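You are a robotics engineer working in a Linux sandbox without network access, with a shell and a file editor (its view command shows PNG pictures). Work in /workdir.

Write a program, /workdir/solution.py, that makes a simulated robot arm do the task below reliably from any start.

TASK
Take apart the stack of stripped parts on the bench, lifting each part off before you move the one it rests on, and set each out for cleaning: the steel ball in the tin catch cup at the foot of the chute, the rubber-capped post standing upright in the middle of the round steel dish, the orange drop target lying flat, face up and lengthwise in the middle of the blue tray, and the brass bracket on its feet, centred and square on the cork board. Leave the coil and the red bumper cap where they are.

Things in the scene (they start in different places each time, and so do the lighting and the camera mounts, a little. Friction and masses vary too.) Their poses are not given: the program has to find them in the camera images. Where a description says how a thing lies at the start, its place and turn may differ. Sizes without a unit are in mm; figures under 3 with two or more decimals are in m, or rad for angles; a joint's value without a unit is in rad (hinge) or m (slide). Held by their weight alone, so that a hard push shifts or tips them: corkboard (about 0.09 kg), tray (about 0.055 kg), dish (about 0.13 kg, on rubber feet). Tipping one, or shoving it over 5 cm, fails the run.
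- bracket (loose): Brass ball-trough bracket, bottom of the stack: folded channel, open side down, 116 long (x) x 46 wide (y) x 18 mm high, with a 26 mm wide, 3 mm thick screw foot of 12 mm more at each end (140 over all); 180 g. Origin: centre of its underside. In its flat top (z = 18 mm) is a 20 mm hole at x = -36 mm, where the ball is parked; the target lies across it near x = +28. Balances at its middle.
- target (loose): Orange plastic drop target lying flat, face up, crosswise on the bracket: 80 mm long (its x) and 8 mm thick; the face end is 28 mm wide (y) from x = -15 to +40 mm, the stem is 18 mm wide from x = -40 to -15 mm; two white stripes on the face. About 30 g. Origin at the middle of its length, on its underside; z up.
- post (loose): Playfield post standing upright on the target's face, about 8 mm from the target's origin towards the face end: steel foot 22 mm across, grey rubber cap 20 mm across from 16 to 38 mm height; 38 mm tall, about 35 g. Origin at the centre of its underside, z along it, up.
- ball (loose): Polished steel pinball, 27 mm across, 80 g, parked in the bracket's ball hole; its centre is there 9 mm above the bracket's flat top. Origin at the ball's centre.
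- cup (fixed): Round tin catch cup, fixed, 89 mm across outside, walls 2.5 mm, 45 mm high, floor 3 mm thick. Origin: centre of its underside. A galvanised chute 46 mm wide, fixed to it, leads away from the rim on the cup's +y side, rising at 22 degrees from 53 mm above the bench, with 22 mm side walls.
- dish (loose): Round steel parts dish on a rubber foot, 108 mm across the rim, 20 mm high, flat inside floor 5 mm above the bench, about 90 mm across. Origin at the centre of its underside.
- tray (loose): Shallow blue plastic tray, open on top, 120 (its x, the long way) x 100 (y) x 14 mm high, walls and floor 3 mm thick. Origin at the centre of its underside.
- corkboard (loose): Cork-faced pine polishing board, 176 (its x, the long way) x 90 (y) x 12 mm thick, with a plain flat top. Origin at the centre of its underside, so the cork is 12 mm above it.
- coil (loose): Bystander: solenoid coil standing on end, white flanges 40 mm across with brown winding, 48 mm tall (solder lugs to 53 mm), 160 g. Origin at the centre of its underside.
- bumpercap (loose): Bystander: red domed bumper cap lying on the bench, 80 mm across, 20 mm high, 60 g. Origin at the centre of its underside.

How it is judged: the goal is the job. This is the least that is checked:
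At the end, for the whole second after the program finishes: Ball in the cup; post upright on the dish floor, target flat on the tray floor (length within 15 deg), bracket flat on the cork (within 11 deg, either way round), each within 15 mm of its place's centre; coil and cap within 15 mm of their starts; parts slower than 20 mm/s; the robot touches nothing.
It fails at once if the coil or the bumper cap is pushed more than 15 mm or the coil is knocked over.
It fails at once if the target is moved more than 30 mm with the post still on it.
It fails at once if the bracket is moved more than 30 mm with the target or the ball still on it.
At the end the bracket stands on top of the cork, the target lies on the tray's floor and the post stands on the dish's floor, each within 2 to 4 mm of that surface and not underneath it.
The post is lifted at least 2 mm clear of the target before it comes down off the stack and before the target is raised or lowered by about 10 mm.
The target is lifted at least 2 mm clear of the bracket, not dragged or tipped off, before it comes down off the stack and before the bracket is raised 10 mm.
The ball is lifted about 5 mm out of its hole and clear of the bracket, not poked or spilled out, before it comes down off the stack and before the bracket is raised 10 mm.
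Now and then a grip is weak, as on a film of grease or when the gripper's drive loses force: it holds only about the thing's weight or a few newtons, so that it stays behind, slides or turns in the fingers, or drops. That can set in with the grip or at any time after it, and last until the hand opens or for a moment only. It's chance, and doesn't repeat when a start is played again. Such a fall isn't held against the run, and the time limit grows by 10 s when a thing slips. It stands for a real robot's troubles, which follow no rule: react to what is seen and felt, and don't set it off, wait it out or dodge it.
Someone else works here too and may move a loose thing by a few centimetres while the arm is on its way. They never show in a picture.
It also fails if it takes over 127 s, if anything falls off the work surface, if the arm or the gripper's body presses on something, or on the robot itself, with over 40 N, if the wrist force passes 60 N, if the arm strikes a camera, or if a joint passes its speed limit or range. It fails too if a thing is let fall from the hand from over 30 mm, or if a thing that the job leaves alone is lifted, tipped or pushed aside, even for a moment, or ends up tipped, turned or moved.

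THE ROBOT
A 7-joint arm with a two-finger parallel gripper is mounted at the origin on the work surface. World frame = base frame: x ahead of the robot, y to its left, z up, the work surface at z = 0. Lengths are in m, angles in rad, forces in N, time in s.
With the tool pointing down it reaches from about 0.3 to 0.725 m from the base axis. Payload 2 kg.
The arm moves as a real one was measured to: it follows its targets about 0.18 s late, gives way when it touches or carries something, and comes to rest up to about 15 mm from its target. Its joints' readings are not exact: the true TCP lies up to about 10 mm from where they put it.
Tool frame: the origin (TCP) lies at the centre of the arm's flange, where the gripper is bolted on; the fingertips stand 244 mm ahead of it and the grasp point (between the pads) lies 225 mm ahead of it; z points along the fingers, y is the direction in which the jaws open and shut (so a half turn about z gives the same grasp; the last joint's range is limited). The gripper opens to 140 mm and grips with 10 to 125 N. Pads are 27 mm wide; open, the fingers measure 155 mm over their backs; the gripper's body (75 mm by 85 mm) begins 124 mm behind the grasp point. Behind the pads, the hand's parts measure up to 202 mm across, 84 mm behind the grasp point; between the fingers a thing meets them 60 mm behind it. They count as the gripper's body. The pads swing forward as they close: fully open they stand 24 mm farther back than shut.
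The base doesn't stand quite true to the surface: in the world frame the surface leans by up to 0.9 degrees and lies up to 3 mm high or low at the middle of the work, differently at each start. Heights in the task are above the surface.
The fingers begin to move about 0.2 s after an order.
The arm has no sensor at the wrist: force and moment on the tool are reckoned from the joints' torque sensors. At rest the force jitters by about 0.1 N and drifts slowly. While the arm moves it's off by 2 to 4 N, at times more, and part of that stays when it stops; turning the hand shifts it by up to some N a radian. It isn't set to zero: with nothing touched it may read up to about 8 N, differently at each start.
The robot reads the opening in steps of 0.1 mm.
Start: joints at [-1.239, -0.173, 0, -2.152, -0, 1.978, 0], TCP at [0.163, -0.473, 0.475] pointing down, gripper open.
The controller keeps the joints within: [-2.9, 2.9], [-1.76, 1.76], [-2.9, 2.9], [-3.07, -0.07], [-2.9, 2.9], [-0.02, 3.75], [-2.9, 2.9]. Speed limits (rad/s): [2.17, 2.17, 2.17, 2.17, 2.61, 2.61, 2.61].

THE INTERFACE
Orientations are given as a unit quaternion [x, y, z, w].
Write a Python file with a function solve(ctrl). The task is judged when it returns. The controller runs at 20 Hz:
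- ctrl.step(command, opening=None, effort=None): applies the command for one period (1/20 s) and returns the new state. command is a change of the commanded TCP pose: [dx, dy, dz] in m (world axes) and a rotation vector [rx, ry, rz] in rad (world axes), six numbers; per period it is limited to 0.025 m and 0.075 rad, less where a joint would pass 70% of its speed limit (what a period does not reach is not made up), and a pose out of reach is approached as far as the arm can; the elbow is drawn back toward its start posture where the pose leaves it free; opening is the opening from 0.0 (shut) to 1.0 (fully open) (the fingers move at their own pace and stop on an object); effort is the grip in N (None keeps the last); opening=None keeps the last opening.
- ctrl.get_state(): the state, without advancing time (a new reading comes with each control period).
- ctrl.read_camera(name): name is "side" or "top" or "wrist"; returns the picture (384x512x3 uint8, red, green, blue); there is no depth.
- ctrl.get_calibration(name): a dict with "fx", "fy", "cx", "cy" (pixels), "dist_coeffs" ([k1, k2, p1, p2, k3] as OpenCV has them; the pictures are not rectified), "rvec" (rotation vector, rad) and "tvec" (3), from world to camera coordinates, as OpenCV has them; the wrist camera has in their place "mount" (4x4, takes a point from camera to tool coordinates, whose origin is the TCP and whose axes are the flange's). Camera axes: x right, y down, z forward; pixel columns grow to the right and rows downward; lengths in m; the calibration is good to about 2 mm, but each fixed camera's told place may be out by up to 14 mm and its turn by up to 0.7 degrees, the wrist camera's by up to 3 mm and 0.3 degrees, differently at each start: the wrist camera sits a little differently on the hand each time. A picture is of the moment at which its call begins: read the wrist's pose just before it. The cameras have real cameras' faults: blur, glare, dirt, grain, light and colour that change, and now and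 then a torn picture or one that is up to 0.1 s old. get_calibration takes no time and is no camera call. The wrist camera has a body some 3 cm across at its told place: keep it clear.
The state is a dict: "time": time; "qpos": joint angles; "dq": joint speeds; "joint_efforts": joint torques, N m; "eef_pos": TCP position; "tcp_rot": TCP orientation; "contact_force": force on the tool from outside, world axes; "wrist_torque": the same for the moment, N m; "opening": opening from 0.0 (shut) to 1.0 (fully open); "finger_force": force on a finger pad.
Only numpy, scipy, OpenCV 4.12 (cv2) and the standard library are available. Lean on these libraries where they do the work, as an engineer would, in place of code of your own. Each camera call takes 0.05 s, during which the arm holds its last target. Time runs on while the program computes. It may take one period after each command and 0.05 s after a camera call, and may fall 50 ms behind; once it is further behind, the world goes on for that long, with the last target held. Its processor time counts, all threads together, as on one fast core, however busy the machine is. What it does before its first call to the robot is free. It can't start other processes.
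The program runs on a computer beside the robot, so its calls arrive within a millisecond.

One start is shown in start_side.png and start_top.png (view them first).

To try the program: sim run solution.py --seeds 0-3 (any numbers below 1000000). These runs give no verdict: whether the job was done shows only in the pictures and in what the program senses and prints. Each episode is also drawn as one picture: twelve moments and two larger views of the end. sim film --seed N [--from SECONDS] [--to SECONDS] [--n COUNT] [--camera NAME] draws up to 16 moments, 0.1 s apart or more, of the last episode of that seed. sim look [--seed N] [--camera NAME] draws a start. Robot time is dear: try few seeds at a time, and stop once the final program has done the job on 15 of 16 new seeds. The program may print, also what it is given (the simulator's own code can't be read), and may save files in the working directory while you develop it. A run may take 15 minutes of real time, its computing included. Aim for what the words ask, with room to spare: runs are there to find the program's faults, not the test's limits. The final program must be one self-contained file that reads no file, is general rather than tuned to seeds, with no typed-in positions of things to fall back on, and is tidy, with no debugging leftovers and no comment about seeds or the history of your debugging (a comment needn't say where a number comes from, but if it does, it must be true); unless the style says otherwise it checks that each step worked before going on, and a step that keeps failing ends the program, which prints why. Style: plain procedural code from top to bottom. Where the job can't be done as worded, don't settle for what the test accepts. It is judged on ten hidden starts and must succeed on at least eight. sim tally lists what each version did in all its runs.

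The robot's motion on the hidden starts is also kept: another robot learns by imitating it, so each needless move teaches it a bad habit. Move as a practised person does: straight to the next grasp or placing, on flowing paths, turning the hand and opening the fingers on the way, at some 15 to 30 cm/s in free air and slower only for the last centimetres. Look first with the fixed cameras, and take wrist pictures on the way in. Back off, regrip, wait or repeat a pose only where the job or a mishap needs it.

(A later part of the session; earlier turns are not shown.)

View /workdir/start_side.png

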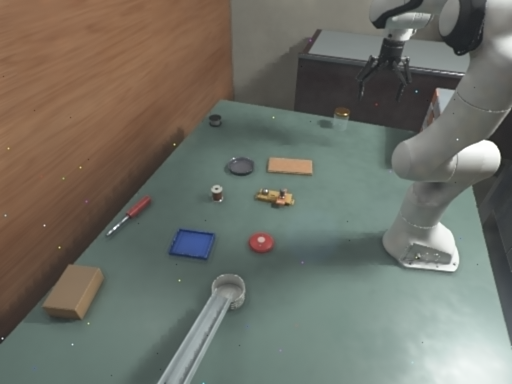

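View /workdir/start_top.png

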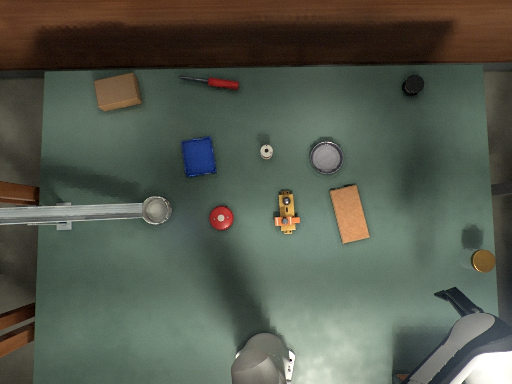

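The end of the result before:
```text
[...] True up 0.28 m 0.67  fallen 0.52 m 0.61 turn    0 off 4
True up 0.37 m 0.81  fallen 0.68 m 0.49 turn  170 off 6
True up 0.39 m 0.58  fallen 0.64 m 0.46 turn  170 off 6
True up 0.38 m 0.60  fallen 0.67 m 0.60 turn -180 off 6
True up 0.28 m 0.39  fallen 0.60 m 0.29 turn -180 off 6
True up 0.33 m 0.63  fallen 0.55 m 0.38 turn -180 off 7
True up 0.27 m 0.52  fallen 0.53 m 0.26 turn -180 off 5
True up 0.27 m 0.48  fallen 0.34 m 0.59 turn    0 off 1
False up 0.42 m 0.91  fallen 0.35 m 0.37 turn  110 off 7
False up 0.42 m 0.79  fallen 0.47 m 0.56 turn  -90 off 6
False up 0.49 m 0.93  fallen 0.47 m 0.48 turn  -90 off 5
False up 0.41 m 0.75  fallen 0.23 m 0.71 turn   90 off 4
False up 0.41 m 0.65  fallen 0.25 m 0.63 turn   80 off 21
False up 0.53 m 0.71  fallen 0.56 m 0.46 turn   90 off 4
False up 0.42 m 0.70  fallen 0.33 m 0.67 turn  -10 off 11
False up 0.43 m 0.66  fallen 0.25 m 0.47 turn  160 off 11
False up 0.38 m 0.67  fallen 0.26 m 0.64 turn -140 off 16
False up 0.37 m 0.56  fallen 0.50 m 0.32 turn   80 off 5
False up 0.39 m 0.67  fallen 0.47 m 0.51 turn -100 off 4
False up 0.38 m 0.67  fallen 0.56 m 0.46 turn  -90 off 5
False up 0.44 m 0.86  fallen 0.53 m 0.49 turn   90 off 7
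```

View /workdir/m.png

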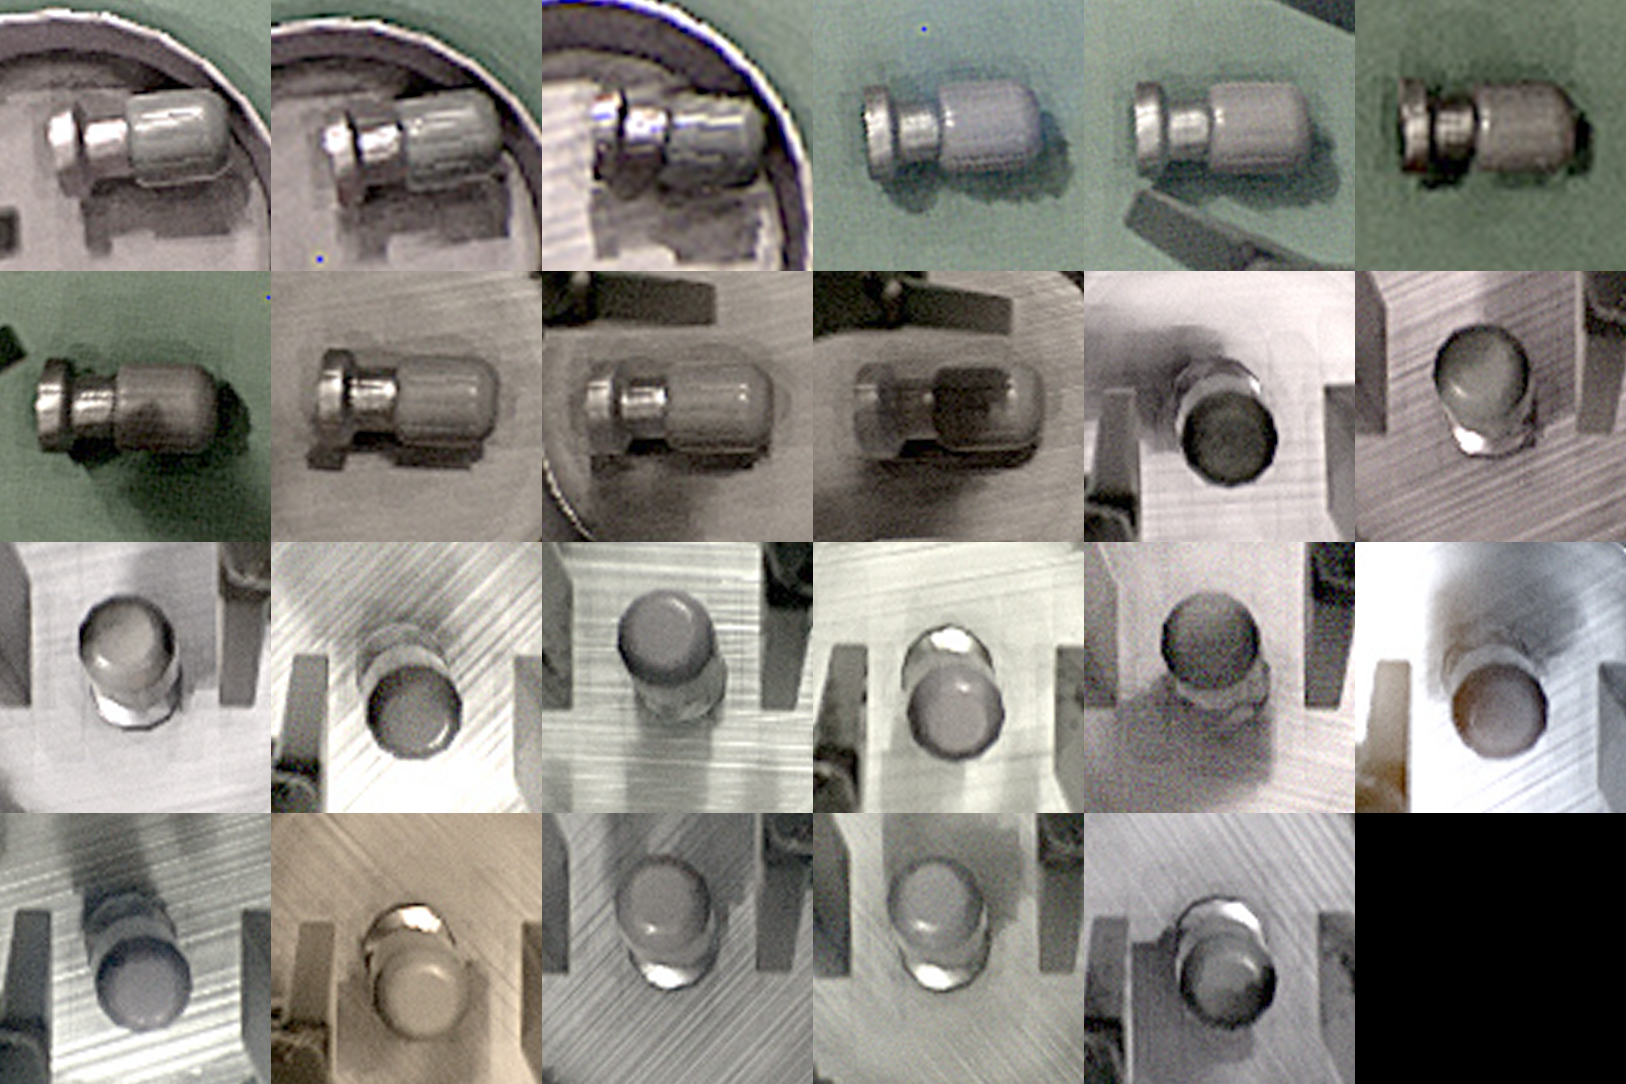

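```bash
cd /workdir && cat solution.py
```

```bash
cd /workdir && cat tn.py dev.py ed.py tl.py; ls; ls d
```

```text
"""Take the pinball parts stack apart and set each part out for cleaning.

The top camera finds everything roughly. On the way to each grasp or placing the wrist camera
fits an edge model to the goal, and the hand follows that fit. Parts are set down by touch.
Hand poses are [x, y, z, yaw, tilt] of the point where the shut fingertips meet.
"""
import cv2
import numpy as np
from scipy.spatial.transform import Rotation

cv2.setNumThreads(1)

MM = 0.001
PERIOD = 0.05
TIP = 0.244                     # flange to shut fingertips
FULL_GAP = 0.140
CRUISE, CLIMB, CREEP = 0.27, 0.20, 0.03     # m/s
TURN_RATE = 1.3                 # rad/s
YAW_RANGE = 2.6                 # hand yaw either side of the arm's bearing
NEAREST, FARTHEST = 0.29, 0.74  # working radius
LEAN = np.pi / 4                # a fallen post is gripped leaning one way and stood up leaning the other
TRIES = 4

PLACES = {"ball": "cup", "post": "dish", "target": "tray", "bracket": "cork"}
# Height at which each thing carries what is put on or in it.
FLOORS = {"cup": 3 * MM, "dish": 5 * MM, "tray": 3 * MM, "cork": 12 * MM, "bracket": 18 * MM, "target": 8 * MM}
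# Width gripped, grip force in N, and the fingertips' point in the part's own frame.
GRIPS = {
    "ball": (27 * MM, 30, (0, 0, -5.5 * MM)),
    "post": (20 * MM, 30, (0, 0, 16 * MM)),
    "target": (28 * MM, 30, (4 * MM, 0, 1.5 * MM)),
    "bracket": (46 * MM, 45, (0, 0, 5 * MM)),
    "fallen post": (20 * MM, 30, (8 * MM, 0, 2 * MM)),
}

# Modified Denavit-Hartenberg rows (a, d, alpha) of the arm.
LINKS = [(0, 0.333, 0), (0, 0, -np.pi / 2), (0, 0.316, np.pi / 2), (0.0825, 0, np.pi / 2),
         (-0.0825, 0.384, -np.pi / 2), (0, 0, np.pi / 2), (0.088, 0.107, np.pi / 2)]
# The arm's servo, as fitted to recorded motion (SI units).
TOOL_STIFFNESS, TOOL_DAMPING = np.repeat([455, 18], 3), np.repeat([45, 2.5], 3)
JOINT_STIFFNESS = np.array([53, 26, 64, 28, 45, 24, 10.5])
JOINT_DAMPING = np.array([6.6, 6.2, 4.9, 6.0, 4.7, 2.2, 1.5])
JOINT_STEP_LIMITS = 0.6 * PERIOD * np.array([2.17, 2.17, 2.17, 2.17, 2.61, 2.61, 2.61])
TRIM_LIMITS = np.repeat([0.01, 0.04], 3)
JOINT_FRICTION = np.array([0.76, 1.23, 0.8, 1.49, 1.37, 0.48, 0.7])


# ---------------------------------------------------------------- geometry

def frame(position, yaw=0.0):
    """4x4 pose of something level, turned by yaw."""
    pose = np.eye(4)
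    pose[:2, :2] = [[np.cos(yaw), -np.sin(yaw)], [np.sin(yaw), np.cos(yaw)]]
    pose[:3, 3] = position
    return pose


def rigid(rotation, position):
    pose = frame(position)
    pose[:3, :3] = rotation.as_matrix()
    return pose


def apply(pose, points):
    return np.asarray(points) @ pose[:3, :3].T + pose[:3, 3]


def heading(pose):
    return np.arctan2(-pose[0, 1], pose[1, 1])


def wrap(angle, period=2 * np.pi):
    return (angle + period / 2) % period - period / 2


def limit(vector, length):
    return vector * min(1.0, length / (np.linalg.norm(vector) + 1e-12))


def box(xs, ys, zs):
    """Corner points, given in mm."""
    return np.array([(x, y, z) for x in xs for y in ys for z in zs]) * MM


def rings(*radii_and_heights):
    """Points on level circles about the z axis, given in mm."""
    angles = np.linspace(0, 2 * np.pi, 32, endpoint=False)
    return np.array([(r * np.cos(a), r * np.sin(a), z) for r, z in radii_and_heights for a in angles]) * MM


# A fallen post has a level frame of its own, with x towards the cap. This is the post's frame within it.
ON_SIDE = rigid(Rotation.from_euler("y", np.pi / 2), (-19 * MM, 0, 10.5 * MM))
# Each thing is a list of convex pieces, upper ones first: solids, which hide later pieces, and marks.
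SOLID, MARK = True, False
SHAPES = {
    "ball": [(rings(*[(13.5 * np.cos(a), 13.5 * np.sin(a)) for a in np.linspace(-1.57, 1.57, 15)]), SOLID)],
    "post": [(rings((7.5, 38), (10, 35), (10, 16)), SOLID), (rings((10.3, 0), (10.3, 5.5)), SOLID)],
    "fallen post": [(apply(ON_SIDE, rings(*profile)), SOLID) for profile in
                    (((7.5, 38), (10, 35), (10, 16)), ((10, 0), (10, 5.5)), ((6.5, 5.5), (6.5, 16)))],
    "target": [(box((30, 35), (-12, 12), (8,)), MARK), (box((-13, -8), (-12, 12), (8,)), MARK),
               (box((-15, 40), (-14, 14), (0, 8)), SOLID), (box((-40, -15), (-9, 9), (0, 8)), SOLID)],
    "bracket": [(box((-16, 0), (-2.5, 2.5), (18,)), MARK), (box((-58, 58), (-23, 23), (16, 18)), SOLID),
                *[(box((-58, 58), (y,), (0, 17)), SOLID) for y in (-22.9, 22.9)],
                *[(rings((2.3, 3)) + box((x,), (y,), (0,)), MARK) for x in (-64, 64) for y in (-7, 7)],
                (box((-70, 70), (-13, 13), (0, 3)), SOLID)],
    "cup": [(np.vstack([box((-24, 24), (40,), (53, 75)), box((-24, 24), (180,), (110, 132))]), SOLID),
            (rings((44, 45)), MARK), (rings((44.5, 45), (44.5, 0)), SOLID)],
    "dish": [(rings((46.5, 5)), MARK), (rings((53.7, 20)), SOLID)],
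    "tray": [(box((-60, 60), (-50, 50), (0, 14)), SOLID)],
    "cork": [(box((-88, 88), (-45, 45), (0, 12)), SOLID)],
    "coil": [(rings((6, 53)), MARK), (rings((20, 48)), SOLID)],
    "cap": [(rings((11, 20)), MARK), (rings((40, 4)), SOLID)],
}
ROUND = ("ball", "post", "dish", "coil", "cap")
SMALL = ("ball", "post", "fallen post")
# Weights of red, green and blue that set a thing off from the green bench.
WARM, BLUE, RED, GREY = (0.8, -0.2, -0.6), (-0.4, -0.5, 0.9), (1.0, -0.8, -0.2), (1.0, -1.5, 0.5)
TINTS = {"target": RED, "bracket": WARM, "cup": GREY, "dish": GREY, "tray": BLUE, "cork": WARM, "coil": GREY, "cap": RED}
# Edges are sought in brightness and in two colour differences, which shadows change less.
CHANNELS = np.array([[0.2, 0.2, 0.2], [1.0, -1.0, 0.0], [0.0, -0.7, 0.7]], np.float32)


def corners_of(name, pose):
    return apply(pose, np.vstack([points for points, _ in SHAPES[name]]))


def solids_of(name, pose):
    return [apply(pose, points) for points, solid in SHAPES[name] if solid]


def tip_reach(gap):
    """Distance from the flange to the fingertips, which swing back as they open."""
    return 0.1441 + np.sqrt(0.1 ** 2 - (gap / 2 - 0.005) ** 2)


def finger_solids(gap):
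    """Convex pieces of the two fingers, in the tool frame."""
    y, z = gap / 2 / MM, tip_reach(gap) / MM
    pad = box((-13.5, 13.5), (y, y + 7.5), (z - 65, z))
    knuckle = box((-13.5, 13.5), (y, y + 19), (z - 75, z - 44))
    links = np.vstack([box((-16, 16), (y, y + 36), (z - 66,)), box((-20, 20), (min(y, 20), 64), (100,))])
    return [piece * (1, side, 1) for piece in (pad, knuckle, links) for side in (1, -1)]


# ------------------------------------------------------------------ vision

def make_view(image, calibration, to_camera):
    """A picture with all that is needed to project into it."""
    c = calibration
    return {"image": image, "to_camera": to_camera, "distortion": np.asarray(c["dist_coeffs"], float),
            "matrix": np.array([[c["fx"], 0, c["cx"]], [0, c["fy"], c["cy"]], [0, 0, 1]]),
            "eye": np.linalg.inv(to_camera)[:3, 3], "hidden": np.zeros(image.shape[:2], np.uint8)}


def project(view, points):
    """Pixels of world points. Those far outside the picture stay outside it, and finite."""
    local = apply(view["to_camera"], points)
    flat = local[:, :2] / np.maximum(local[:, 2:], 0.02)
    k1, k2, _, _, k3 = view["distortion"]
    r2 = np.minimum((flat * flat).sum(axis=1, keepdims=True), 0.8)
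    return flat * (1 + r2 * (k1 + r2 * (k2 + r2 * k3))) * view["matrix"].diagonal()[:2] + view["matrix"][:2, 2]


def cover(view, solids):
    """A copy of the view in which the given convex pieces hide what is behind them."""
    hidden = view["hidden"].copy()
    for solid in solids:
        hull = cv2.convexHull(np.round(project(view, solid)).astype(np.int32))
        cv2.fillConvexPoly(hidden, hull, 1)
        cv2.polylines(hidden, [hull], True, 1, 5)
    return {**view, "hidden": hidden}


def in_sight(view, pixels):
    size = np.array(view["hidden"].shape[::-1])
    cells = np.clip(np.round(pixels).astype(int), 0, size - 1)
    return (view["hidden"][cells[:, 1], cells[:, 0]] == 0) & np.all((pixels > 4) & (pixels < size - 5), axis=1)


def outline(view, shape, pose, spacing):
    """World points on the edges a shape shows to the camera, the edges' directions, and which bound a solid."""
    points, directions, kinds, in_front = [], [], [], []
    for corners, solid in shape:
        corners = apply(pose, corners)
        pixels = project(view, corners).astype(np.float32)
        order = cv2.convexHull(pixels, returnPoints=False)[:, 0]
        loop = np.append(order, order[0])
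        sides = np.diff(corners[loop], axis=0)
        run = np.append(0, np.cumsum(np.linalg.norm(np.diff(pixels[loop], axis=0), axis=1)))
        stations = np.arange(spacing / 2, run[-1], spacing)
        side = np.searchsorted(run, stations) - 1
        along = corners[loop][side] + sides[side] * ((stations - run[side]) / np.diff(run)[side])[:, None]
        seen = np.ones(len(along), bool)
        if in_front:
            seen[:] = [all(cv2.pointPolygonTest(hull, pixel, False) < 0 for hull in in_front)
                       for pixel in project(view, along).tolist()]
        points.append(along[seen])
        directions.append(sides[side][seen])
        kinds.append(np.full(seen.sum(), solid))
        if solid:
            in_front.append(pixels[order])
    directions = np.vstack(directions)
    return np.vstack(points), directions / np.linalg.norm(directions, axis=1, keepdims=True), np.concatenate(kinds)


def plan_layers(view, name, centre, half_size, cell):
    """The picture redrawn from straight above on the level of centre, as three layers to match a thing against.

    Two give the direction of edges. The third is the thing's tint or, for bare steel, glints.
    """
    size = (2 * np.ceil(np.ones(2) * half_size / cell) + 1).astype(int)
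    x, y = centre[:2] - (size - 1) / 2 * cell
    to_plane = view["to_camera"][:3] @ np.array([[cell, 0, x], [0, cell, y], [0, 0, centre[2]], [0, 0, 1]])
    maps = cv2.initUndistortRectifyMap(view["matrix"], view["distortion"], np.linalg.inv(to_plane), np.eye(3),
                                       tuple(size), cv2.CV_32FC1)
    pixels_per_cell = view["matrix"][0, 0] * cell / np.linalg.norm(view["eye"] - centre)
    smooth = cv2.GaussianBlur(view["image"], (0, 0), max(0.6, 0.45 * pixels_per_cell))
    colour = cv2.remap(smooth, *maps, cv2.INTER_LINEAR, borderMode=cv2.BORDER_REPLICATE).astype(np.float32)
    visible = cv2.remap(view["hidden"], *maps, cv2.INTER_NEAREST, borderValue=1) == 0
    if not visible.any():
        return (x, y), [np.zeros(visible.shape)] * 3
    channels = cv2.transform(colour, CHANNELS * np.float32([[2], [0.5], [0.5]] if name in SMALL else 1))
    gx, gy = cv2.Sobel(channels, -1, 1, 0, scale=1 / 8), cv2.Sobel(channels, -1, 0, 1, scale=1 / 8)
    xx, xy, yy = (cv2.transform(product, np.ones((1, 3))) for product in (gx * gx, gx * gy, gy * gy))
    weight = visible / (xx + yy + 4 * np.median((xx + yy)[visible]) + 6)
    edges = [cv2.GaussianBlur(layer * weight, (0, 0), 0.8) for layer in (xx - yy, 2 * xy)]
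    if name in ("ball", "fallen post"):
        grey = cv2.GaussianBlur(colour.mean(axis=2), (0, 0), 2 * MM / cell)
        hxx, hxy, hyy = (cv2.Sobel(grey, -1, *order, scale=(MM / cell) ** 2) for order in ((2, 0), (1, 1), (0, 2)))
        peak = -(hxx + hyy) / 2 - np.hypot((hxx - hyy) / 2, hxy)      # the weaker of the two downward curvatures
        spread = cv2.getStructuringElement(cv2.MORPH_ELLIPSE, (2 * round(9 * MM / cell) + 1,) * 2)
        return (x, y), edges + [2 * cv2.dilate(np.clip(peak / 14 - 0.2, 0, 1).astype(np.float32) * visible, spread)]
    tinted = colour @ np.float32(TINTS.get(name, (0, 0, 0)))
    return (x, y), edges + [np.tanh((tinted - np.median(tinted[visible])) / 30) * visible]


def search(view, name, guess, reach, turns, cell, allowed=None):
    """Best match of a thing's edges and colour within reach of a guess, at turns in degrees: (pose, score)."""
    eye, corners = view["eye"], corners_of(name, guess)
    centre = np.append(guess[:2, 3], 0.3 * guess[2, 3] + 0.7 * corners[:, 2].max())

    def in_cells(points):
        on_level = eye + (points - eye) * (centre[2] - eye[2]) / (points[:, 2:] - eye[2])
        return (on_level - centre)[:, :2] / cell

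    def spectrum(layer):
        padded = np.zeros([cv2.getOptimalDFTSize(n) for n in layers[0].shape], np.float32)
        padded[:layer.shape[0], :layer.shape[1]] = layer
        return cv2.dft(padded)

    half = int(np.linalg.norm(in_cells(corners), axis=1).max() * 1.1) + 4
    origin, layers = plan_layers(view, name, centre, np.asarray(reach) + half * cell, cell)
    spectra = [spectrum(layer) for layer in layers]
    rows, columns = np.mgrid[half:layers[0].shape[0] - half, half:layers[0].shape[1] - half]
    places = origin + np.dstack([columns, rows]) * cell
    permitted = allowed(places) if allowed else 1
    spacing = view["matrix"][0, 0] * cell / np.linalg.norm(eye - centre)
    best, best_score = guess, 0.0
    for turn in np.radians(turns):
        pose = frame(guess[:3, 3], turn) @ frame(-guess[:3, 3]) @ guess
        points, directions, _ = outline(view, SHAPES[name], pose, spacing)
        along = in_cells(points + MM * directions) - in_cells(points)
        angle = 2 * np.arctan2(along[:, 1], along[:, 0])
        u, v = np.clip(np.round(in_cells(points)).astype(int) + half, 0, 2 * half).T
        template = np.zeros((3, 2 * half + 1, 2 * half + 1), np.float32)
        np.add.at(template[0], (v, u), -np.cos(angle) / len(angle))
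        np.add.at(template[1], (v, u), -np.sin(angle) / len(angle))
        body = np.zeros(template.shape[1:], np.uint8)
        for solid in solids_of(name, pose):
            cv2.fillConvexPoly(body, cv2.convexHull(np.round(in_cells(solid) + half).astype(np.int32)), 1)
        fringe = cv2.dilate(body, np.ones((7, 7), np.uint8)) - body
        template[2] = 0.4 * (body / body.sum() - fringe / fringe.sum())
        product = sum(cv2.mulSpectrums(a, spectrum(b), 0, conjB=True) for a, b in zip(spectra, template))
        scores = cv2.idft(product, flags=cv2.DFT_SCALE | cv2.DFT_REAL_OUTPUT)[:len(rows), :rows.shape[1]] * permitted
        peak = np.unravel_index(scores.argmax(), scores.shape)
        if scores[peak] > best_score:
            best, best_score = pose, float(scores[peak])
            best[:2, 3] = places[peak]
    return best, best_score


def find_edges(view, pixels, tangent, span, blue_inside):
    """Offset and strength of the picture's edge within span pixels across each model edge."""
    normal = tangent[:, ::-1] * (1, -1)
    steps = np.arange(-span - 1, span + 1.1, 0.5)
    profile = 0
    for shift in (-1.2, 0, 1.2):
        where = ((pixels + shift * tangent)[:, None] + steps[:, None] * normal[:, None]).astype(np.float32)
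        profile = profile + cv2.remap(view["image"], where, None, cv2.INTER_LINEAR).astype(np.float32) / 3
    fall = profile[:, :-4] - profile[:, 4:]
    slope = fall @ np.float32(BLUE) if blue_inside else np.linalg.norm(fall @ CHANNELS.T, axis=2)
< truncated lines 292-677 >
...held"]][0] - 9 * MM:
            return "slipped"
        miss = hand_now(bot) - goal
        push = np.array(bot["forces"][-2:]) - np.median(bot["forces"][:-2])
        held_up = -bot["error"][2] if hand[2] - hand_now(bot)[2] < 0.6 * MM else 0.0
        touch = push[1] > 5 or push.min() > 3.2 or push[1] > 2 and held_up > 3 * MM or held_up > 7 * MM
        if bot["rate"][2] <= 0 and (push[1] > 12 or low and touch):
            halt(bot)
            return "touched" if low and miss[2] < (0.025 if bot["held"] else 0.008 if by_touch else 0.004) else "blocked"
        if known and miss[2] < (-0.018 if by_touch else 1.5 * MM) and np.linalg.norm(miss[:2]) < 2.5 * MM:
            return "arrived"
    return "blocked"


def move_to(bot, goal, gap=None):
    """Go up and then across to a pose in free air, and come to rest."""
    for _ in range(200):
        drive(bot, steer(bot, goal, goal[2], False, 0.0))
        if gap and hand_now(bot)[2] > bot["left_at"] + 0.035:
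            bot["gap"] = gap
        if np.linalg.norm((hand_now(bot) - goal) * (1, 1, 1, 0.1, 0.1)) < 6 * MM:
            break
    bot["left_at"] = -np.inf


def work_fingers(bot, gap, rise=0.0):
    """Open or close the fingers until they get there or stop on something; the hand may rise a little meanwhile."""
    bot["gap"], height = gap, bot["aim"][2] + rise
    for tick in range(30):
        before = gap_now(bot)
        drive(bot, np.array([0, 0, 8 * (height - bot["aim"][2]), 0, 0]))
        if abs(gap_now(bot) - gap) < 3 * MM or tick > 4 and abs(gap_now(bot) - before) < 0.5 * MM:
            break
    bot["left_at"] = height


# ----------------------------------------------------------------- the job

def bearing_of(position):
    return np.arctan2(position[1], position[0])


def nearest_yaw(bot, position, yaw, period=np.pi):
    """Of the yaws that give the same grasp, the one within the wrist's range that is nearest the present."""
    bearing = bearing_of(position)
    options = [option for option in yaw + period * np.arange(-4, 5) if abs(option - bearing) < YAW_RANGE]
    return min(options, key=lambda option: abs(option - bot["aim"][3]) + 0.2 * abs(option - bearing))


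def within_range(position, yaw):
    return np.clip(yaw, bearing_of(position) - YAW_RANGE, bearing_of(position) + YAW_RANGE)


def cup_yaw(bot):
    """A yaw near the present one at which the jaws open across the chute and not towards it."""
    cup, present = bot["things"]["cup"], bot["aim"][3]
    axis = present + wrap(heading(cup) + np.pi / 2 - present, np.pi)
    yaw = within_range(cup[:3, 3], np.clip(present, axis - 0.3, axis + 0.3))
    return yaw if abs(yaw - axis) < 0.55 else nearest_yaw(bot, cup[:3, 3], axis)


def clearance(bot, hand, gap, ignore):
    """Least room between the hand, in a given pose, and the things that stand as high as it does."""
    fingers = [piece[i] + (piece[j] - piece[i]) * share for piece in finger_solids(gap)
               for i in range(8) for j in range(i) for share in (0, 0.15, 0.5, 0.85, 1)]
    points = apply(tool_for(hand), np.vstack([fingers, box((-90, -40, 0, 40), (-50, 0, 50), (-150, -70, 0, 40, 100))]))
    room = 0.03
    for name in {*bot["things"], *bot["riders"]} - {ignore}:
        for solid in solids_of(name, pose_of(bot, name)):
            level = points[points[:, 2] < solid[:, 2].max() - MM]
            if len(level):
                distance = outside(solid, level)
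                room = min(room, (np.abs(distance + 3 * MM) - 3 * MM if name in ("tray", "dish") else distance).min())
    return room


def plan_grasp(bot, name):
    """How to take a part: the hand's yaw and tilt, a shift along the pads, and how wide to open."""
    pose, (width, _, point) = pose_of(bot, name), GRIPS[name]
    position = apply(pose, point)
    if name == "ball" and name in bot["riders"]:
        return cup_yaw(bot), 0.0, 0.0, width + 22 * MM
    if name in bot["riders"] or name == "bracket" and not bot["disturbed"]:
        lined_up = "target" if name == "post" and "target" in bot["riders"] else name     # saves a turn later
        return nearest_yaw(bot, position, heading(pose_of(bot, lined_up))), 0.0, 0.0, width + 22 * MM

    # A part that has fallen may lie close to other things.
    if name in ROUND:
        stances = [(within_range(position, bot["aim"][3] + turn), 0.0) for turn in np.radians(range(-90, 91, 15))]
    else:
        stances = [(nearest_yaw(bot, position, heading(pose)), 0.0)]
    if name == "fallen post":
        from_bearing = wrap(heading(pose) - bearing_of(position))
        wrist = position[:2] + 0.25 * pose[:2, 0]
        if abs(from_bearing) < 2.3 and 0.34 < np.linalg.norm(wrist) < 0.71:
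            stances.append((bearing_of(position) + from_bearing, LEAN))
    plans = [(yaw, tilt, shift * MM, width + slack * MM) for yaw, tilt in stances for slack in (20, 12)
             for shift in ((0,) if tilt else (0, -6, 6) if name in SMALL else (0, -8, 8, -16, 16))]

    def merit(plan):
        yaw, tilt, shift, gap = plan
        room = clearance(bot, grasp_pose(pose, name, yaw, tilt, shift), gap, name)
        return min(room, 8 * MM) + 0.1 * gap - 0.3 * abs(shift) - MM * abs(yaw - bot["aim"][3]) + (tilt if room > 2 * MM else -tilt)

    return max(plans, key=merit)


def grasp_pose(pose, name, yaw, tilt, shift):
    yaw += 0 if name in ROUND else wrap(heading(pose) - yaw, np.pi)
    position = apply(pose, GRIPS[name][2]) + shift * np.array([np.cos(yaw), np.sin(yaw), 0])
    if tilt:    # the pads' lower corners, not their middles, come down to the surface
        position += (-0.011 * np.cos(yaw), -0.011 * np.sin(yaw), 0.0135 * np.sin(tilt))
    return np.append(position, (yaw, tilt))


def pick(bot, name):
    """Grip a part. Returns None, or what went wrong."""
    width, bot["effort"], point = GRIPS[name]
    yaw, tilt, shift, gap = plan_grasp(bot, name)
    by_touch = name in ("target", "fallen post") and name not in bot["riders"]    # low parts at an unsure height
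    result = approach(bot, name, lambda: grasp_pose(pose_of(bot, name), name, yaw, tilt, shift), by_touch, gap)
    if result not in ("arrived", "touched"):
        bot["left_at"] = bot["aim"][2]
        return f"the {name} could not be reached ({result})"
    if bot["riders"] or name == "bracket" and not bot["disturbed"]:
        bot["bench"] = bot["things"]["bracket"][2, 3]
    work_fingers(bot, 0.0, tip_reach(width) - tip_reach(gap) + MM if result == "touched" else 0.0)
    if not -7 * MM < gap_now(bot) - width < 3 * MM:
        work_fingers(bot, gap)
        return f"the fingers missed the {name}"
    pose = pose_of(bot, name)
    if by_touch:
        pose[2, 3] += hand_now(bot)[2] - grasp_pose(pose, name, yaw, tilt, shift)[2] + point[2] - MM
    bot["held"], bot["grip"] = name, np.linalg.inv(tool_pose(bot["state"])) @ pose
    bot["grip"][1, 3] = 0
    if tilt:
        bot["held"], bot["grip"] = "post", bot["grip"] @ ON_SIDE
    bot["things"].pop(name, None)
    bot["riders"].pop(name, None)
    return None


def plan_placing(bot, place):
    """The hand's yaw and tilt for setting down what it holds."""
    held, pose = bot["held"], bot["things"][place]
    position = pose[:3, 3]
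    if held == "ball":
        return cup_yaw(bot), 0.0
    if held in ("target", "bracket"):
        return nearest_yaw(bot, position, heading(pose)), 0.0
    if held == "post" and abs(bot["aim"][4]) < LEAN / 2:
        return within_range(position, bot["aim"][3]), 0.0

    # The hand leans best sideways, and the farther out it is the more towards the base.
    sideways = 1.4 + 2.3 * (np.linalg.norm(position[:2]) - 0.42)
    if held == "post":
        stances = [(bearing_of(position) + side * (np.pi - sideways), -LEAN) for side in (1, -1)]
    else:   # a fallen post is laid in the dish so that it can be gripped leaning
        stances = [(bearing_of(position) + side * sideways, LEAN) for side in (1, -1)]
    yaw, tilt = max(stances, key=lambda stance: clearance(bot, np.array([*position + (0, 0, 0.025), *stance]), 0.04, place)
                    - 2 * MM * abs(stance[0] - bot["aim"][3]))
    if held == "post":
        return yaw, tilt
    return nearest_yaw(bot, position, yaw if bot["grip"][0, 0] > 0 else yaw + np.pi, 2 * np.pi), 0.0


def put_down(bot, place):
    """Carry the held part to a place and set it down by touch. Returns None, or what went wrong."""
    held, things = bot["held"], bot["things"]
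    things[place][2, 3] = bot["bench"]
    yaw, tilt = plan_placing(bot, place)

    def goal():
        turn = 0 if held in SMALL else wrap(heading(things[place]) - yaw, np.pi)
        hand = np.array([0, 0, 0, yaw + turn, tilt])
        part = tool_for(hand) @ bot["grip"]
        hand[:3] = apply(things[place], (0, 0, FLOORS[place])) - (*part[:2, 3], corners_of(held, part)[:, 2].min())
        return hand

    for attempt in range(TRIES):
        result = approach(bot, place, goal, True)
        if result in ("touched", "slipped"):
            break
        bot["left_at"] = goal()[2] + 0.04 * (attempt + 1)   # try again from higher up, where more is in view
    if result == "slipped":
        bot["held"] = None
        return f"the {held} slipped from the fingers"
    if result != "touched":
        raise RuntimeError(f"the {held} could not be set down on the {place} ({result})")
    things[held], bot["held"] = tool_pose(bot["state"]) @ bot["grip"], None
    work_fingers(bot, GRIPS[held][0] + (12 if held == "ball" else 18) * MM)
    return "the post is lying on its side" if held == "fallen post" else None


def in_place(bot, part):
    """Whether a part, as last seen, is where it belongs."""
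    if part not in bot["things"]:
        return False
    pose, place = bot["things"][part], bot["things"][PLACES[part]]
    off_centre = np.linalg.norm(pose[:2, 3] - place[:2, 3])
    if part == "ball":
        return off_centre < 0.036
    return off_centre < 0.009 and (part == "post" or abs(wrap(heading(pose) - heading(place), np.pi)) < np.radians(7))


def confirm(bot, part):
    """Look at the part just let go while the hand rises from it. Returns None, or what is wrong."""
    things, place = bot["things"], PLACES[part]
    if part == "ball":      # it was felt to touch the cup's floor, and the walls keep it there
        return None
    expected = frame(things[part][:3, 3], heading(things[part]))
    for tick in range(24):
        drive(bot, np.array([0, 0, np.clip(4.5 * (bot["left_at"] + 0.06 - bot["aim"][2]), 0, CLIMB), 0, 0]))
        if tick % 2 and hand_now(bot)[2] > bot["left_at"] + 0.006:
            view = wrist_view(bot)
            if part == "post":  # grey on grey, but its place is known closely
                seen = spot(view, part, expected, 0.007, [0], 0.1 * MM, 0.28)
            else:
                seen = spot(view, part, expected, 0.02, (-8, 0, 8), 2 * MM)
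            if seen is None:
                continue
            under = spot(cover(view, solids_of(part, seen)), place, things[place], 0.04, [0], 2 * MM)
            things[part], things[place] = seen, things[place] if under is None else under
            if in_place(bot, part):
                return None
    return f"the {part} is not seen in place on the {place}"


def find_again(bot, part):
    """After a mishap, look for a part, first nearby and then over the bench. Returns its name as it lies, or None."""
    things, riders = bot["things"], bot["riders"]
    if part == "bracket":
        bot["disturbed"] = True
    for name in {part, "fallen post"}:
        things.pop(name, None)
    riders.pop(part, None)
    x, y, z, yaw, _ = hand_now(bot)
    bot["left_at"] = min(bot["left_at"], z)
    here, forward = np.array([x, y]), 0.05 * np.array([np.cos(yaw), np.sin(yaw)])
    near = limit(here + forward, 0.68)
    looks = [(x, y, max(z, bot["bench"] + 0.1), yaw), (*near, 0.22, within_range(near, yaw))]
    for bearing in sorted((-0.75, 0.0, 0.75), key=lambda bearing: abs(bearing - bearing_of(here))):
        looks.append((0.6 * np.cos(bearing), 0.6 * np.sin(bearing), 0.3, bearing))
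    for look in looks:
        move_to(bot, np.append(look, 0.0), 0.1)
        previous, misses = None, 0
        for _ in range(12):     # until two pictures agree, since the part may still be rolling
            view = wrist_view(bot)
            if part in bot["seats"] and "bracket" in things:
                stack = spot(view, "bracket", things["bracket"], 0.07, range(-30, 31, 10), 4 * MM)
                seen = None if stack is None else spot(view, part, stack @ bot["seats"][part], 0.014,
                                                       (-10, 0, 10, 170, 180, 190), 0.1 * MM, 0.55)
                if seen is not None and (part != "ball" or np.linalg.norm((seen - stack @ bot["seats"][part])[:2, 3]) < 3 * MM):
                    things["bracket"], riders[part] = stack, np.linalg.inv(stack) @ seen
                    return part
            found = find_loose(bot, view, part)
            if found and previous and found[0] == previous[0] and np.linalg.norm((found[1] - previous[1])[:2, 3]) < 3 * MM:
                things[found[0]] = found[1]
                return found[0]
            previous, misses = found, misses + (found is None)
            if misses == 2:
                break
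            drive(bot, np.zeros(5))
    return None


def set_out(bot, part):
    """Move one part from the stack to its place, starting over if it slips or ends up wrongly."""
    name = part
    for _ in range(TRIES + 1):
        trouble = pick(bot, name) or put_down(bot, PLACES[part]) or confirm(bot, part)
        if trouble is None:
            return
        print(f"Looking again: {trouble}.")
        name = find_again(bot, part)
        if name is None:
            raise RuntimeError(f"the {part} cannot be found within reach")
        if in_place(bot, part):
            return
    raise RuntimeError(f"{trouble}, after {TRIES + 1} tries")


def solve(ctrl):
    state, lens = ctrl.get_state(), ctrl.get_calibration("wrist")
    bot = {"ctrl": ctrl, "state": state, "lens": lens, "mount": np.array(lens["mount"]), "command": tool_pose(state),
           "aim": np.zeros(5), "rate": np.zeros(5), "trim": np.zeros(6), "error": np.zeros(6),
           "last_step": np.inf, "forces": [state["contact_force"][2]] * 12, "gap": FULL_GAP, "effort": 30,
           "things": {}, "riders": {}, "held": None, "left_at": -np.inf, "bench": 0.0, "disturbed": False,
           "behind": False}
    bot["aim"], bot["expected"] = hand_now(bot), hand_now(bot)
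    calibrate_mount(bot)
    if not any(survey(bot) for _ in range(TRIES)):
        print("Stopped: the top camera does not show all the things.")
        return
    bot["seats"] = dict(bot["riders"])
    try:
        for part in PLACES:
            set_out(bot, part)
        print("All four parts are set out.")
    except RuntimeError as reason:
        print(f"Stopped: {reason}.")
    move_to(bot, np.append(bot["aim"][:2], (max(bot["aim"][2], bot["left_at"] + 0.07), *bot["aim"][3:])))
```

```text
from rect import *
import glob
np.set_printoptions(precision=2,suppress=True,linewidth=220)
def back(v,u,z): r=np.linalg.inv(v['to_camera'])[:3,:3]@np.linalg.inv(v['matrix'])@[*u,1];return v['eye']+r*(z-v['eye'][2])/r[2]
# file, time, cap-end pixel, foot-end pixel, floor height
lab=[('r2696',15.87,(266,149),(268,195),.005),('r2696',17.93,(262,95),(265,130),.005),('r2696',19.8,(386,85),(389,111),.005),('r34484',13.1,(250,172),(274,129),0.),('r34484',13.7,(232,243),(252,195),0.),
('r185327',17.55,(194,208),(230,210),.005),('r185327',18.99,(218,157),(250,208),.005),('r185327',23.89,(240,156),(237,204),.009),('r185327',28.27,(238,186),(240,239),.009),('r185327',24.92,(240,192),(241,250),.009)]
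C={}
def get(f):
    if f not in C: C[f]=pickle.load(open(f'd/{f}.pkl','rb'))
    return C[f]
cases=[]
for f,t,a,b,z in lab:
    v=view(get(f),t);a,b=back(v,a,z+.0105),back(v,b,z+.0105);cases.append((v,S.frame((*(a+b)[:2]/2,z),np.arctan2(*(a-b)[1::-1])),True))
for f in 'r981239 r989718 r76805 r79665 r88483 r76599 r98361 r96579 r99745 r113292 r133928 r149938 r166989'.split():
    D=get(f);s=[s for s in D['spots'] if s['name']=='post' and s['pose'] is not None][-1];cases.append((view(D,D['pics'][s['pic']][1]['time']),s['pose'],False))
if __name__=='__main__':
    out=[]
    for v,p,fallen in cases:
        o=rect(v,p,.0105,.03,270);out.append(o)
        g=S.frame(p[:3,3],S.heading(p));u,su=S.search(v,'post',g,.015,[0],.001);f,sf=S.search(v,'fallen post',g,.015,range(0,360,10),.001)
        print(fallen,'up %.2f m %.2f  fallen %.2f m %.2f turn %4.0f off %.0f'%(su,S.refine(v,S.SHAPES['post'],u,1e-4)[1],sf,S.refine(v,S.SHAPES['fallen post'],f,1e-4)[1],np.degrees(S.wrap(S.heading(f)-S.heading(p))),1e3*np.linalg.norm((f-p)[:2,3])))
    out+=[out[0]*0]*(-len(out)%6);cv2.imwrite('m.png',np.vstack([np.hstack(out[i:i+6]) for i in range(0,len(out),6)]))
import sys,os,time,pickle,json,traceback,copy
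sys.path.insert(0,'/workdir')
import numpy as np,cv2
S={'__name__':'sol'}
exec(compile(open('/workdir/solution.py').read(),'solution.py','exec'),S)
CFG=json.load(open('/workdir/cfg.json')) if os.path.exists('/workdir/cfg.json') else {}
def solve(ctrl):
    steps=[];pics=[];spots=[];B={};drop={'t':None,'done':False}
    class C:
        def get_state(s): return ctrl.get_state()
        def get_calibration(s,n): return ctrl.get_calibration(n)
        def read_camera(s,n):
            st=ctrl.get_state();im=ctrl.read_camera(n);pics.append((n,st,im));return im
        def step(s,c,o=None,e=None):
            b=B['bot'];t=b['state']['time']
            if CFG.get('drop') and not drop['done']:
                if drop['t'] is None and b['held']==CFG['drop']: drop['t']=t+CFG['after']
                if drop['t'] is not None and t>drop['t']:
                    o=(S['GRIPS'][CFG['drop']][0]+.004)/.14
                    if t>drop['t']+.25: drop['done']=True;print('   injected drop at %.2f'%t,np.round(S['hand_now'](b),3))
            r=ctrl.step(c,o,e);steps.append((r,b['aim'].copy(),b['expected'].copy(),b['trim'].copy(),b['error'].copy(),o,b['held'],np.array(c)));return r
    def wrap(n,after):
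        f=S[n]
        def g(*a,**k):
            if a and isinstance(a[0],dict) and 'ctrl' in a[0]: B['bot']=a[0]
            t=time.process_time();r=f(*a,**k);after(a,r,time.process_time()-t);return r
        S[n]=g;return f
    r1=lambda x:np.round(np.array(x)*1e3,1)
    last={}
    def ap(a,r,dt):
        b=a[0];h=S['hand_now'](b);g=a[2]();e=h-g
        print('%6.2f %-8s %-8s err mm %s yaw %.1f tilt %.1f n=%d goal %s'%(b['state']['time'],a[1],r,r1(e[:3]),np.degrees(e[3]),np.degrees(e[4]),len(b['sightings'].get(a[1],[])),np.round(g,3)))
    def wf(a,r,dt):
        b=a[0]
        if a[1]==0: print('%6.2f    grip %.1f mm %.1f N'%(b['state']['time'],b['state']['opening']*140,b['state']['finger_force']))
    def sp(a,r,dt): spots.append(dict(pic=len(pics)-1,name=a[1],guess=a[2].copy(),pose=None if r is None else r.copy(),to_camera=a[0]['to_camera'],hidden=np.packbits(a[0]['hidden']),dt=dt,**last));last.clear()
    def se(a,r,dt): last.update(score=r[1])
    def rf(a,r,dt): last.update(matched=r[1],fit=r[0].copy())
    def fl(a,r,dt): B.setdefault('lost',copy.deepcopy({k:a[0][k] for k in ('things','riders','bench')}));print('%6.2f    loose'%a[0]['state']['time'],r and (r[0],r1(r[1][:3,3]),round(np.degrees(S['heading'](r[1])))),{k:round(last[k],2) for k in ('score','matched') if k in last})
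    def cf(a,r,dt):
        T=a[0]['things'];p,q=T.get(a[1],np.eye(4)),T[S['PLACES'][a[1]]];a[1]=='ball' or print('%6.2f    confirm'%a[0]['state']['time'],r,[(round(x.get('score',0),2),round(x.get('matched',0),2)) for x in spots[-2:]],r1((p-q)[:3,3]),round(np.degrees(S['wrap'](S['heading'](p)-S['heading'](q),np.pi)),1))
    def fa(a,r,dt): pass
    def cm(a,r,dt): print('mount',r1(last['fit'][:3,3]),round(last['matched'],2))
    old={n:wrap(n,f) for n,f in dict(approach=ap,work_fingers=wf,spot=sp,search=se,refine=rf,calibrate_mount=cm,find_loose=fl,confirm=cf).items()}
    try: S['solve'](C())
    except Exception: traceback.print_exc(file=sys.stdout)
    S.update(old)
    end={n:ctrl.read_camera(n) for n in('top','side','wrist')}
    weak=[(round(s[0]['time'],2),s[6],round(s[0]['finger_force'],1)) for s in steps if s[6] and s[5]==0 and s[0]['finger_force']<15]
    if weak: print('WEAK',weak[:6],len(weak))
    pics=[(n,st,cv2.imencode('.jpg',im,[1,96,cv2.IMWRITE_JPEG_SAMPLING_FACTOR,cv2.IMWRITE_JPEG_SAMPLING_FACTOR_444])[1]) for n,st,im in pics]
    name='/workdir/d/r%d.pkl'%(time.time_ns()//10**7%10**6);print(name,'t=%.1f'%ctrl.get_state()['time'])
    pickle.dump(dict(steps=steps,pics=pics,spots=spots,end=end,lost=B.get('lost',{}),cal={n:ctrl.get_calibration(n) for n in('top','side','wrist')},things=B['bot']['things'],mount=B['bot']['mount']),open(name,'wb'))
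s=open('solution.py').read()
def R(a,b):
    global s
    assert a in s,a
    s=s.replace(a,b)
def between(a,b,new):
    global s
    i=s.index(a);j=s.index(b,i) if b else len(s);s=s[:i]+new+s[j:]
def save(): open('solution.py','w').write(s)
from rect import *
import sys,copy
np.set_printoptions(precision=0,suppress=True)
D=pickle.load(open(sys.argv[1],'rb'));part=sys.argv[2];out=[]
so,ro=S.search,S.refine;log=[]
def se(*a,**k):
    r=so(*a,**k)
    if part in a[1]: log.append('%s %.2f %s'%(a[1],r[1],r[0][:2,3]*1e3))
    return r
def re(*a,**k):
    r=ro(*a,**k)
    if any(a[1] is S.SHAPES[n] for n in S.SHAPES if part in n):
        log.append('m %.2f |'%r[1])
        for u in S.project(a[0],S.outline(a[0],a[1],r[0],2)[0]): cv2.circle(out[-1],np.round((u+.5)*1.25).astype(int).tolist(),0,(255,0,255) if len(a[1])>1 else (0,255,255),-1)
    return r
S.search,S.refine=se,re
for t in map(float,sys.argv[3:]):
    v=view(D,t);T=copy.deepcopy(D.get('lost',{}).get('things',D['things']));riders=D.get('lost',{}).get('riders',{'target':S.frame((.028,0,.018),np.pi/2)})
    b=dict(things=T,riders=dict(riders),bench=D.get('lost',{}).get('bench',0.));out.append(cv2.resize(v['image'][...,::-1],None,fx=1.25,fy=1.25));log.clear();r=S.find_loose(b,v,part);print(t,r and r[0],*log)
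out+=[out[0]*0]*(-len(out)%3);cv2.imwrite('m.png',np.vstack([np.hstack(out[i:i+3]) for i in range(0,len(out),3)]))
an1.py
an2.py
an3.py
an4.py
an5.py
arm.py
d
dev.py
ed.py
m.png
m2.png
m3.png
off.py
off2.py
pics
pics.py
probe0.py
probe1.py
reach.py
rect.py
show.py
solution.py
start_side.png
start_top.png
tl.py
tm.py
tn.py
top
tp.py
tr.py
tv.py
tw.py
tz.py
vis.py
wr
armp.npy
armp0.npy
armp2.npy
p0_1799216242194249676.pkl
p0_1799216244642002514.pkl
p1.pkl
r113292.pkl
r133928.pkl
r149938.pkl
r166989.pkl
r18384.pkl
r185327.pkl
r2696.pkl
r34484.pkl
r4.pkl
r5.pkl
r76599.pkl
r76805.pkl
r79665.pkl
r88483.pkl
r96579.pkl
r981239.pkl
r98361.pkl
r989718.pkl
r99745.pkl
s5.pkl
```

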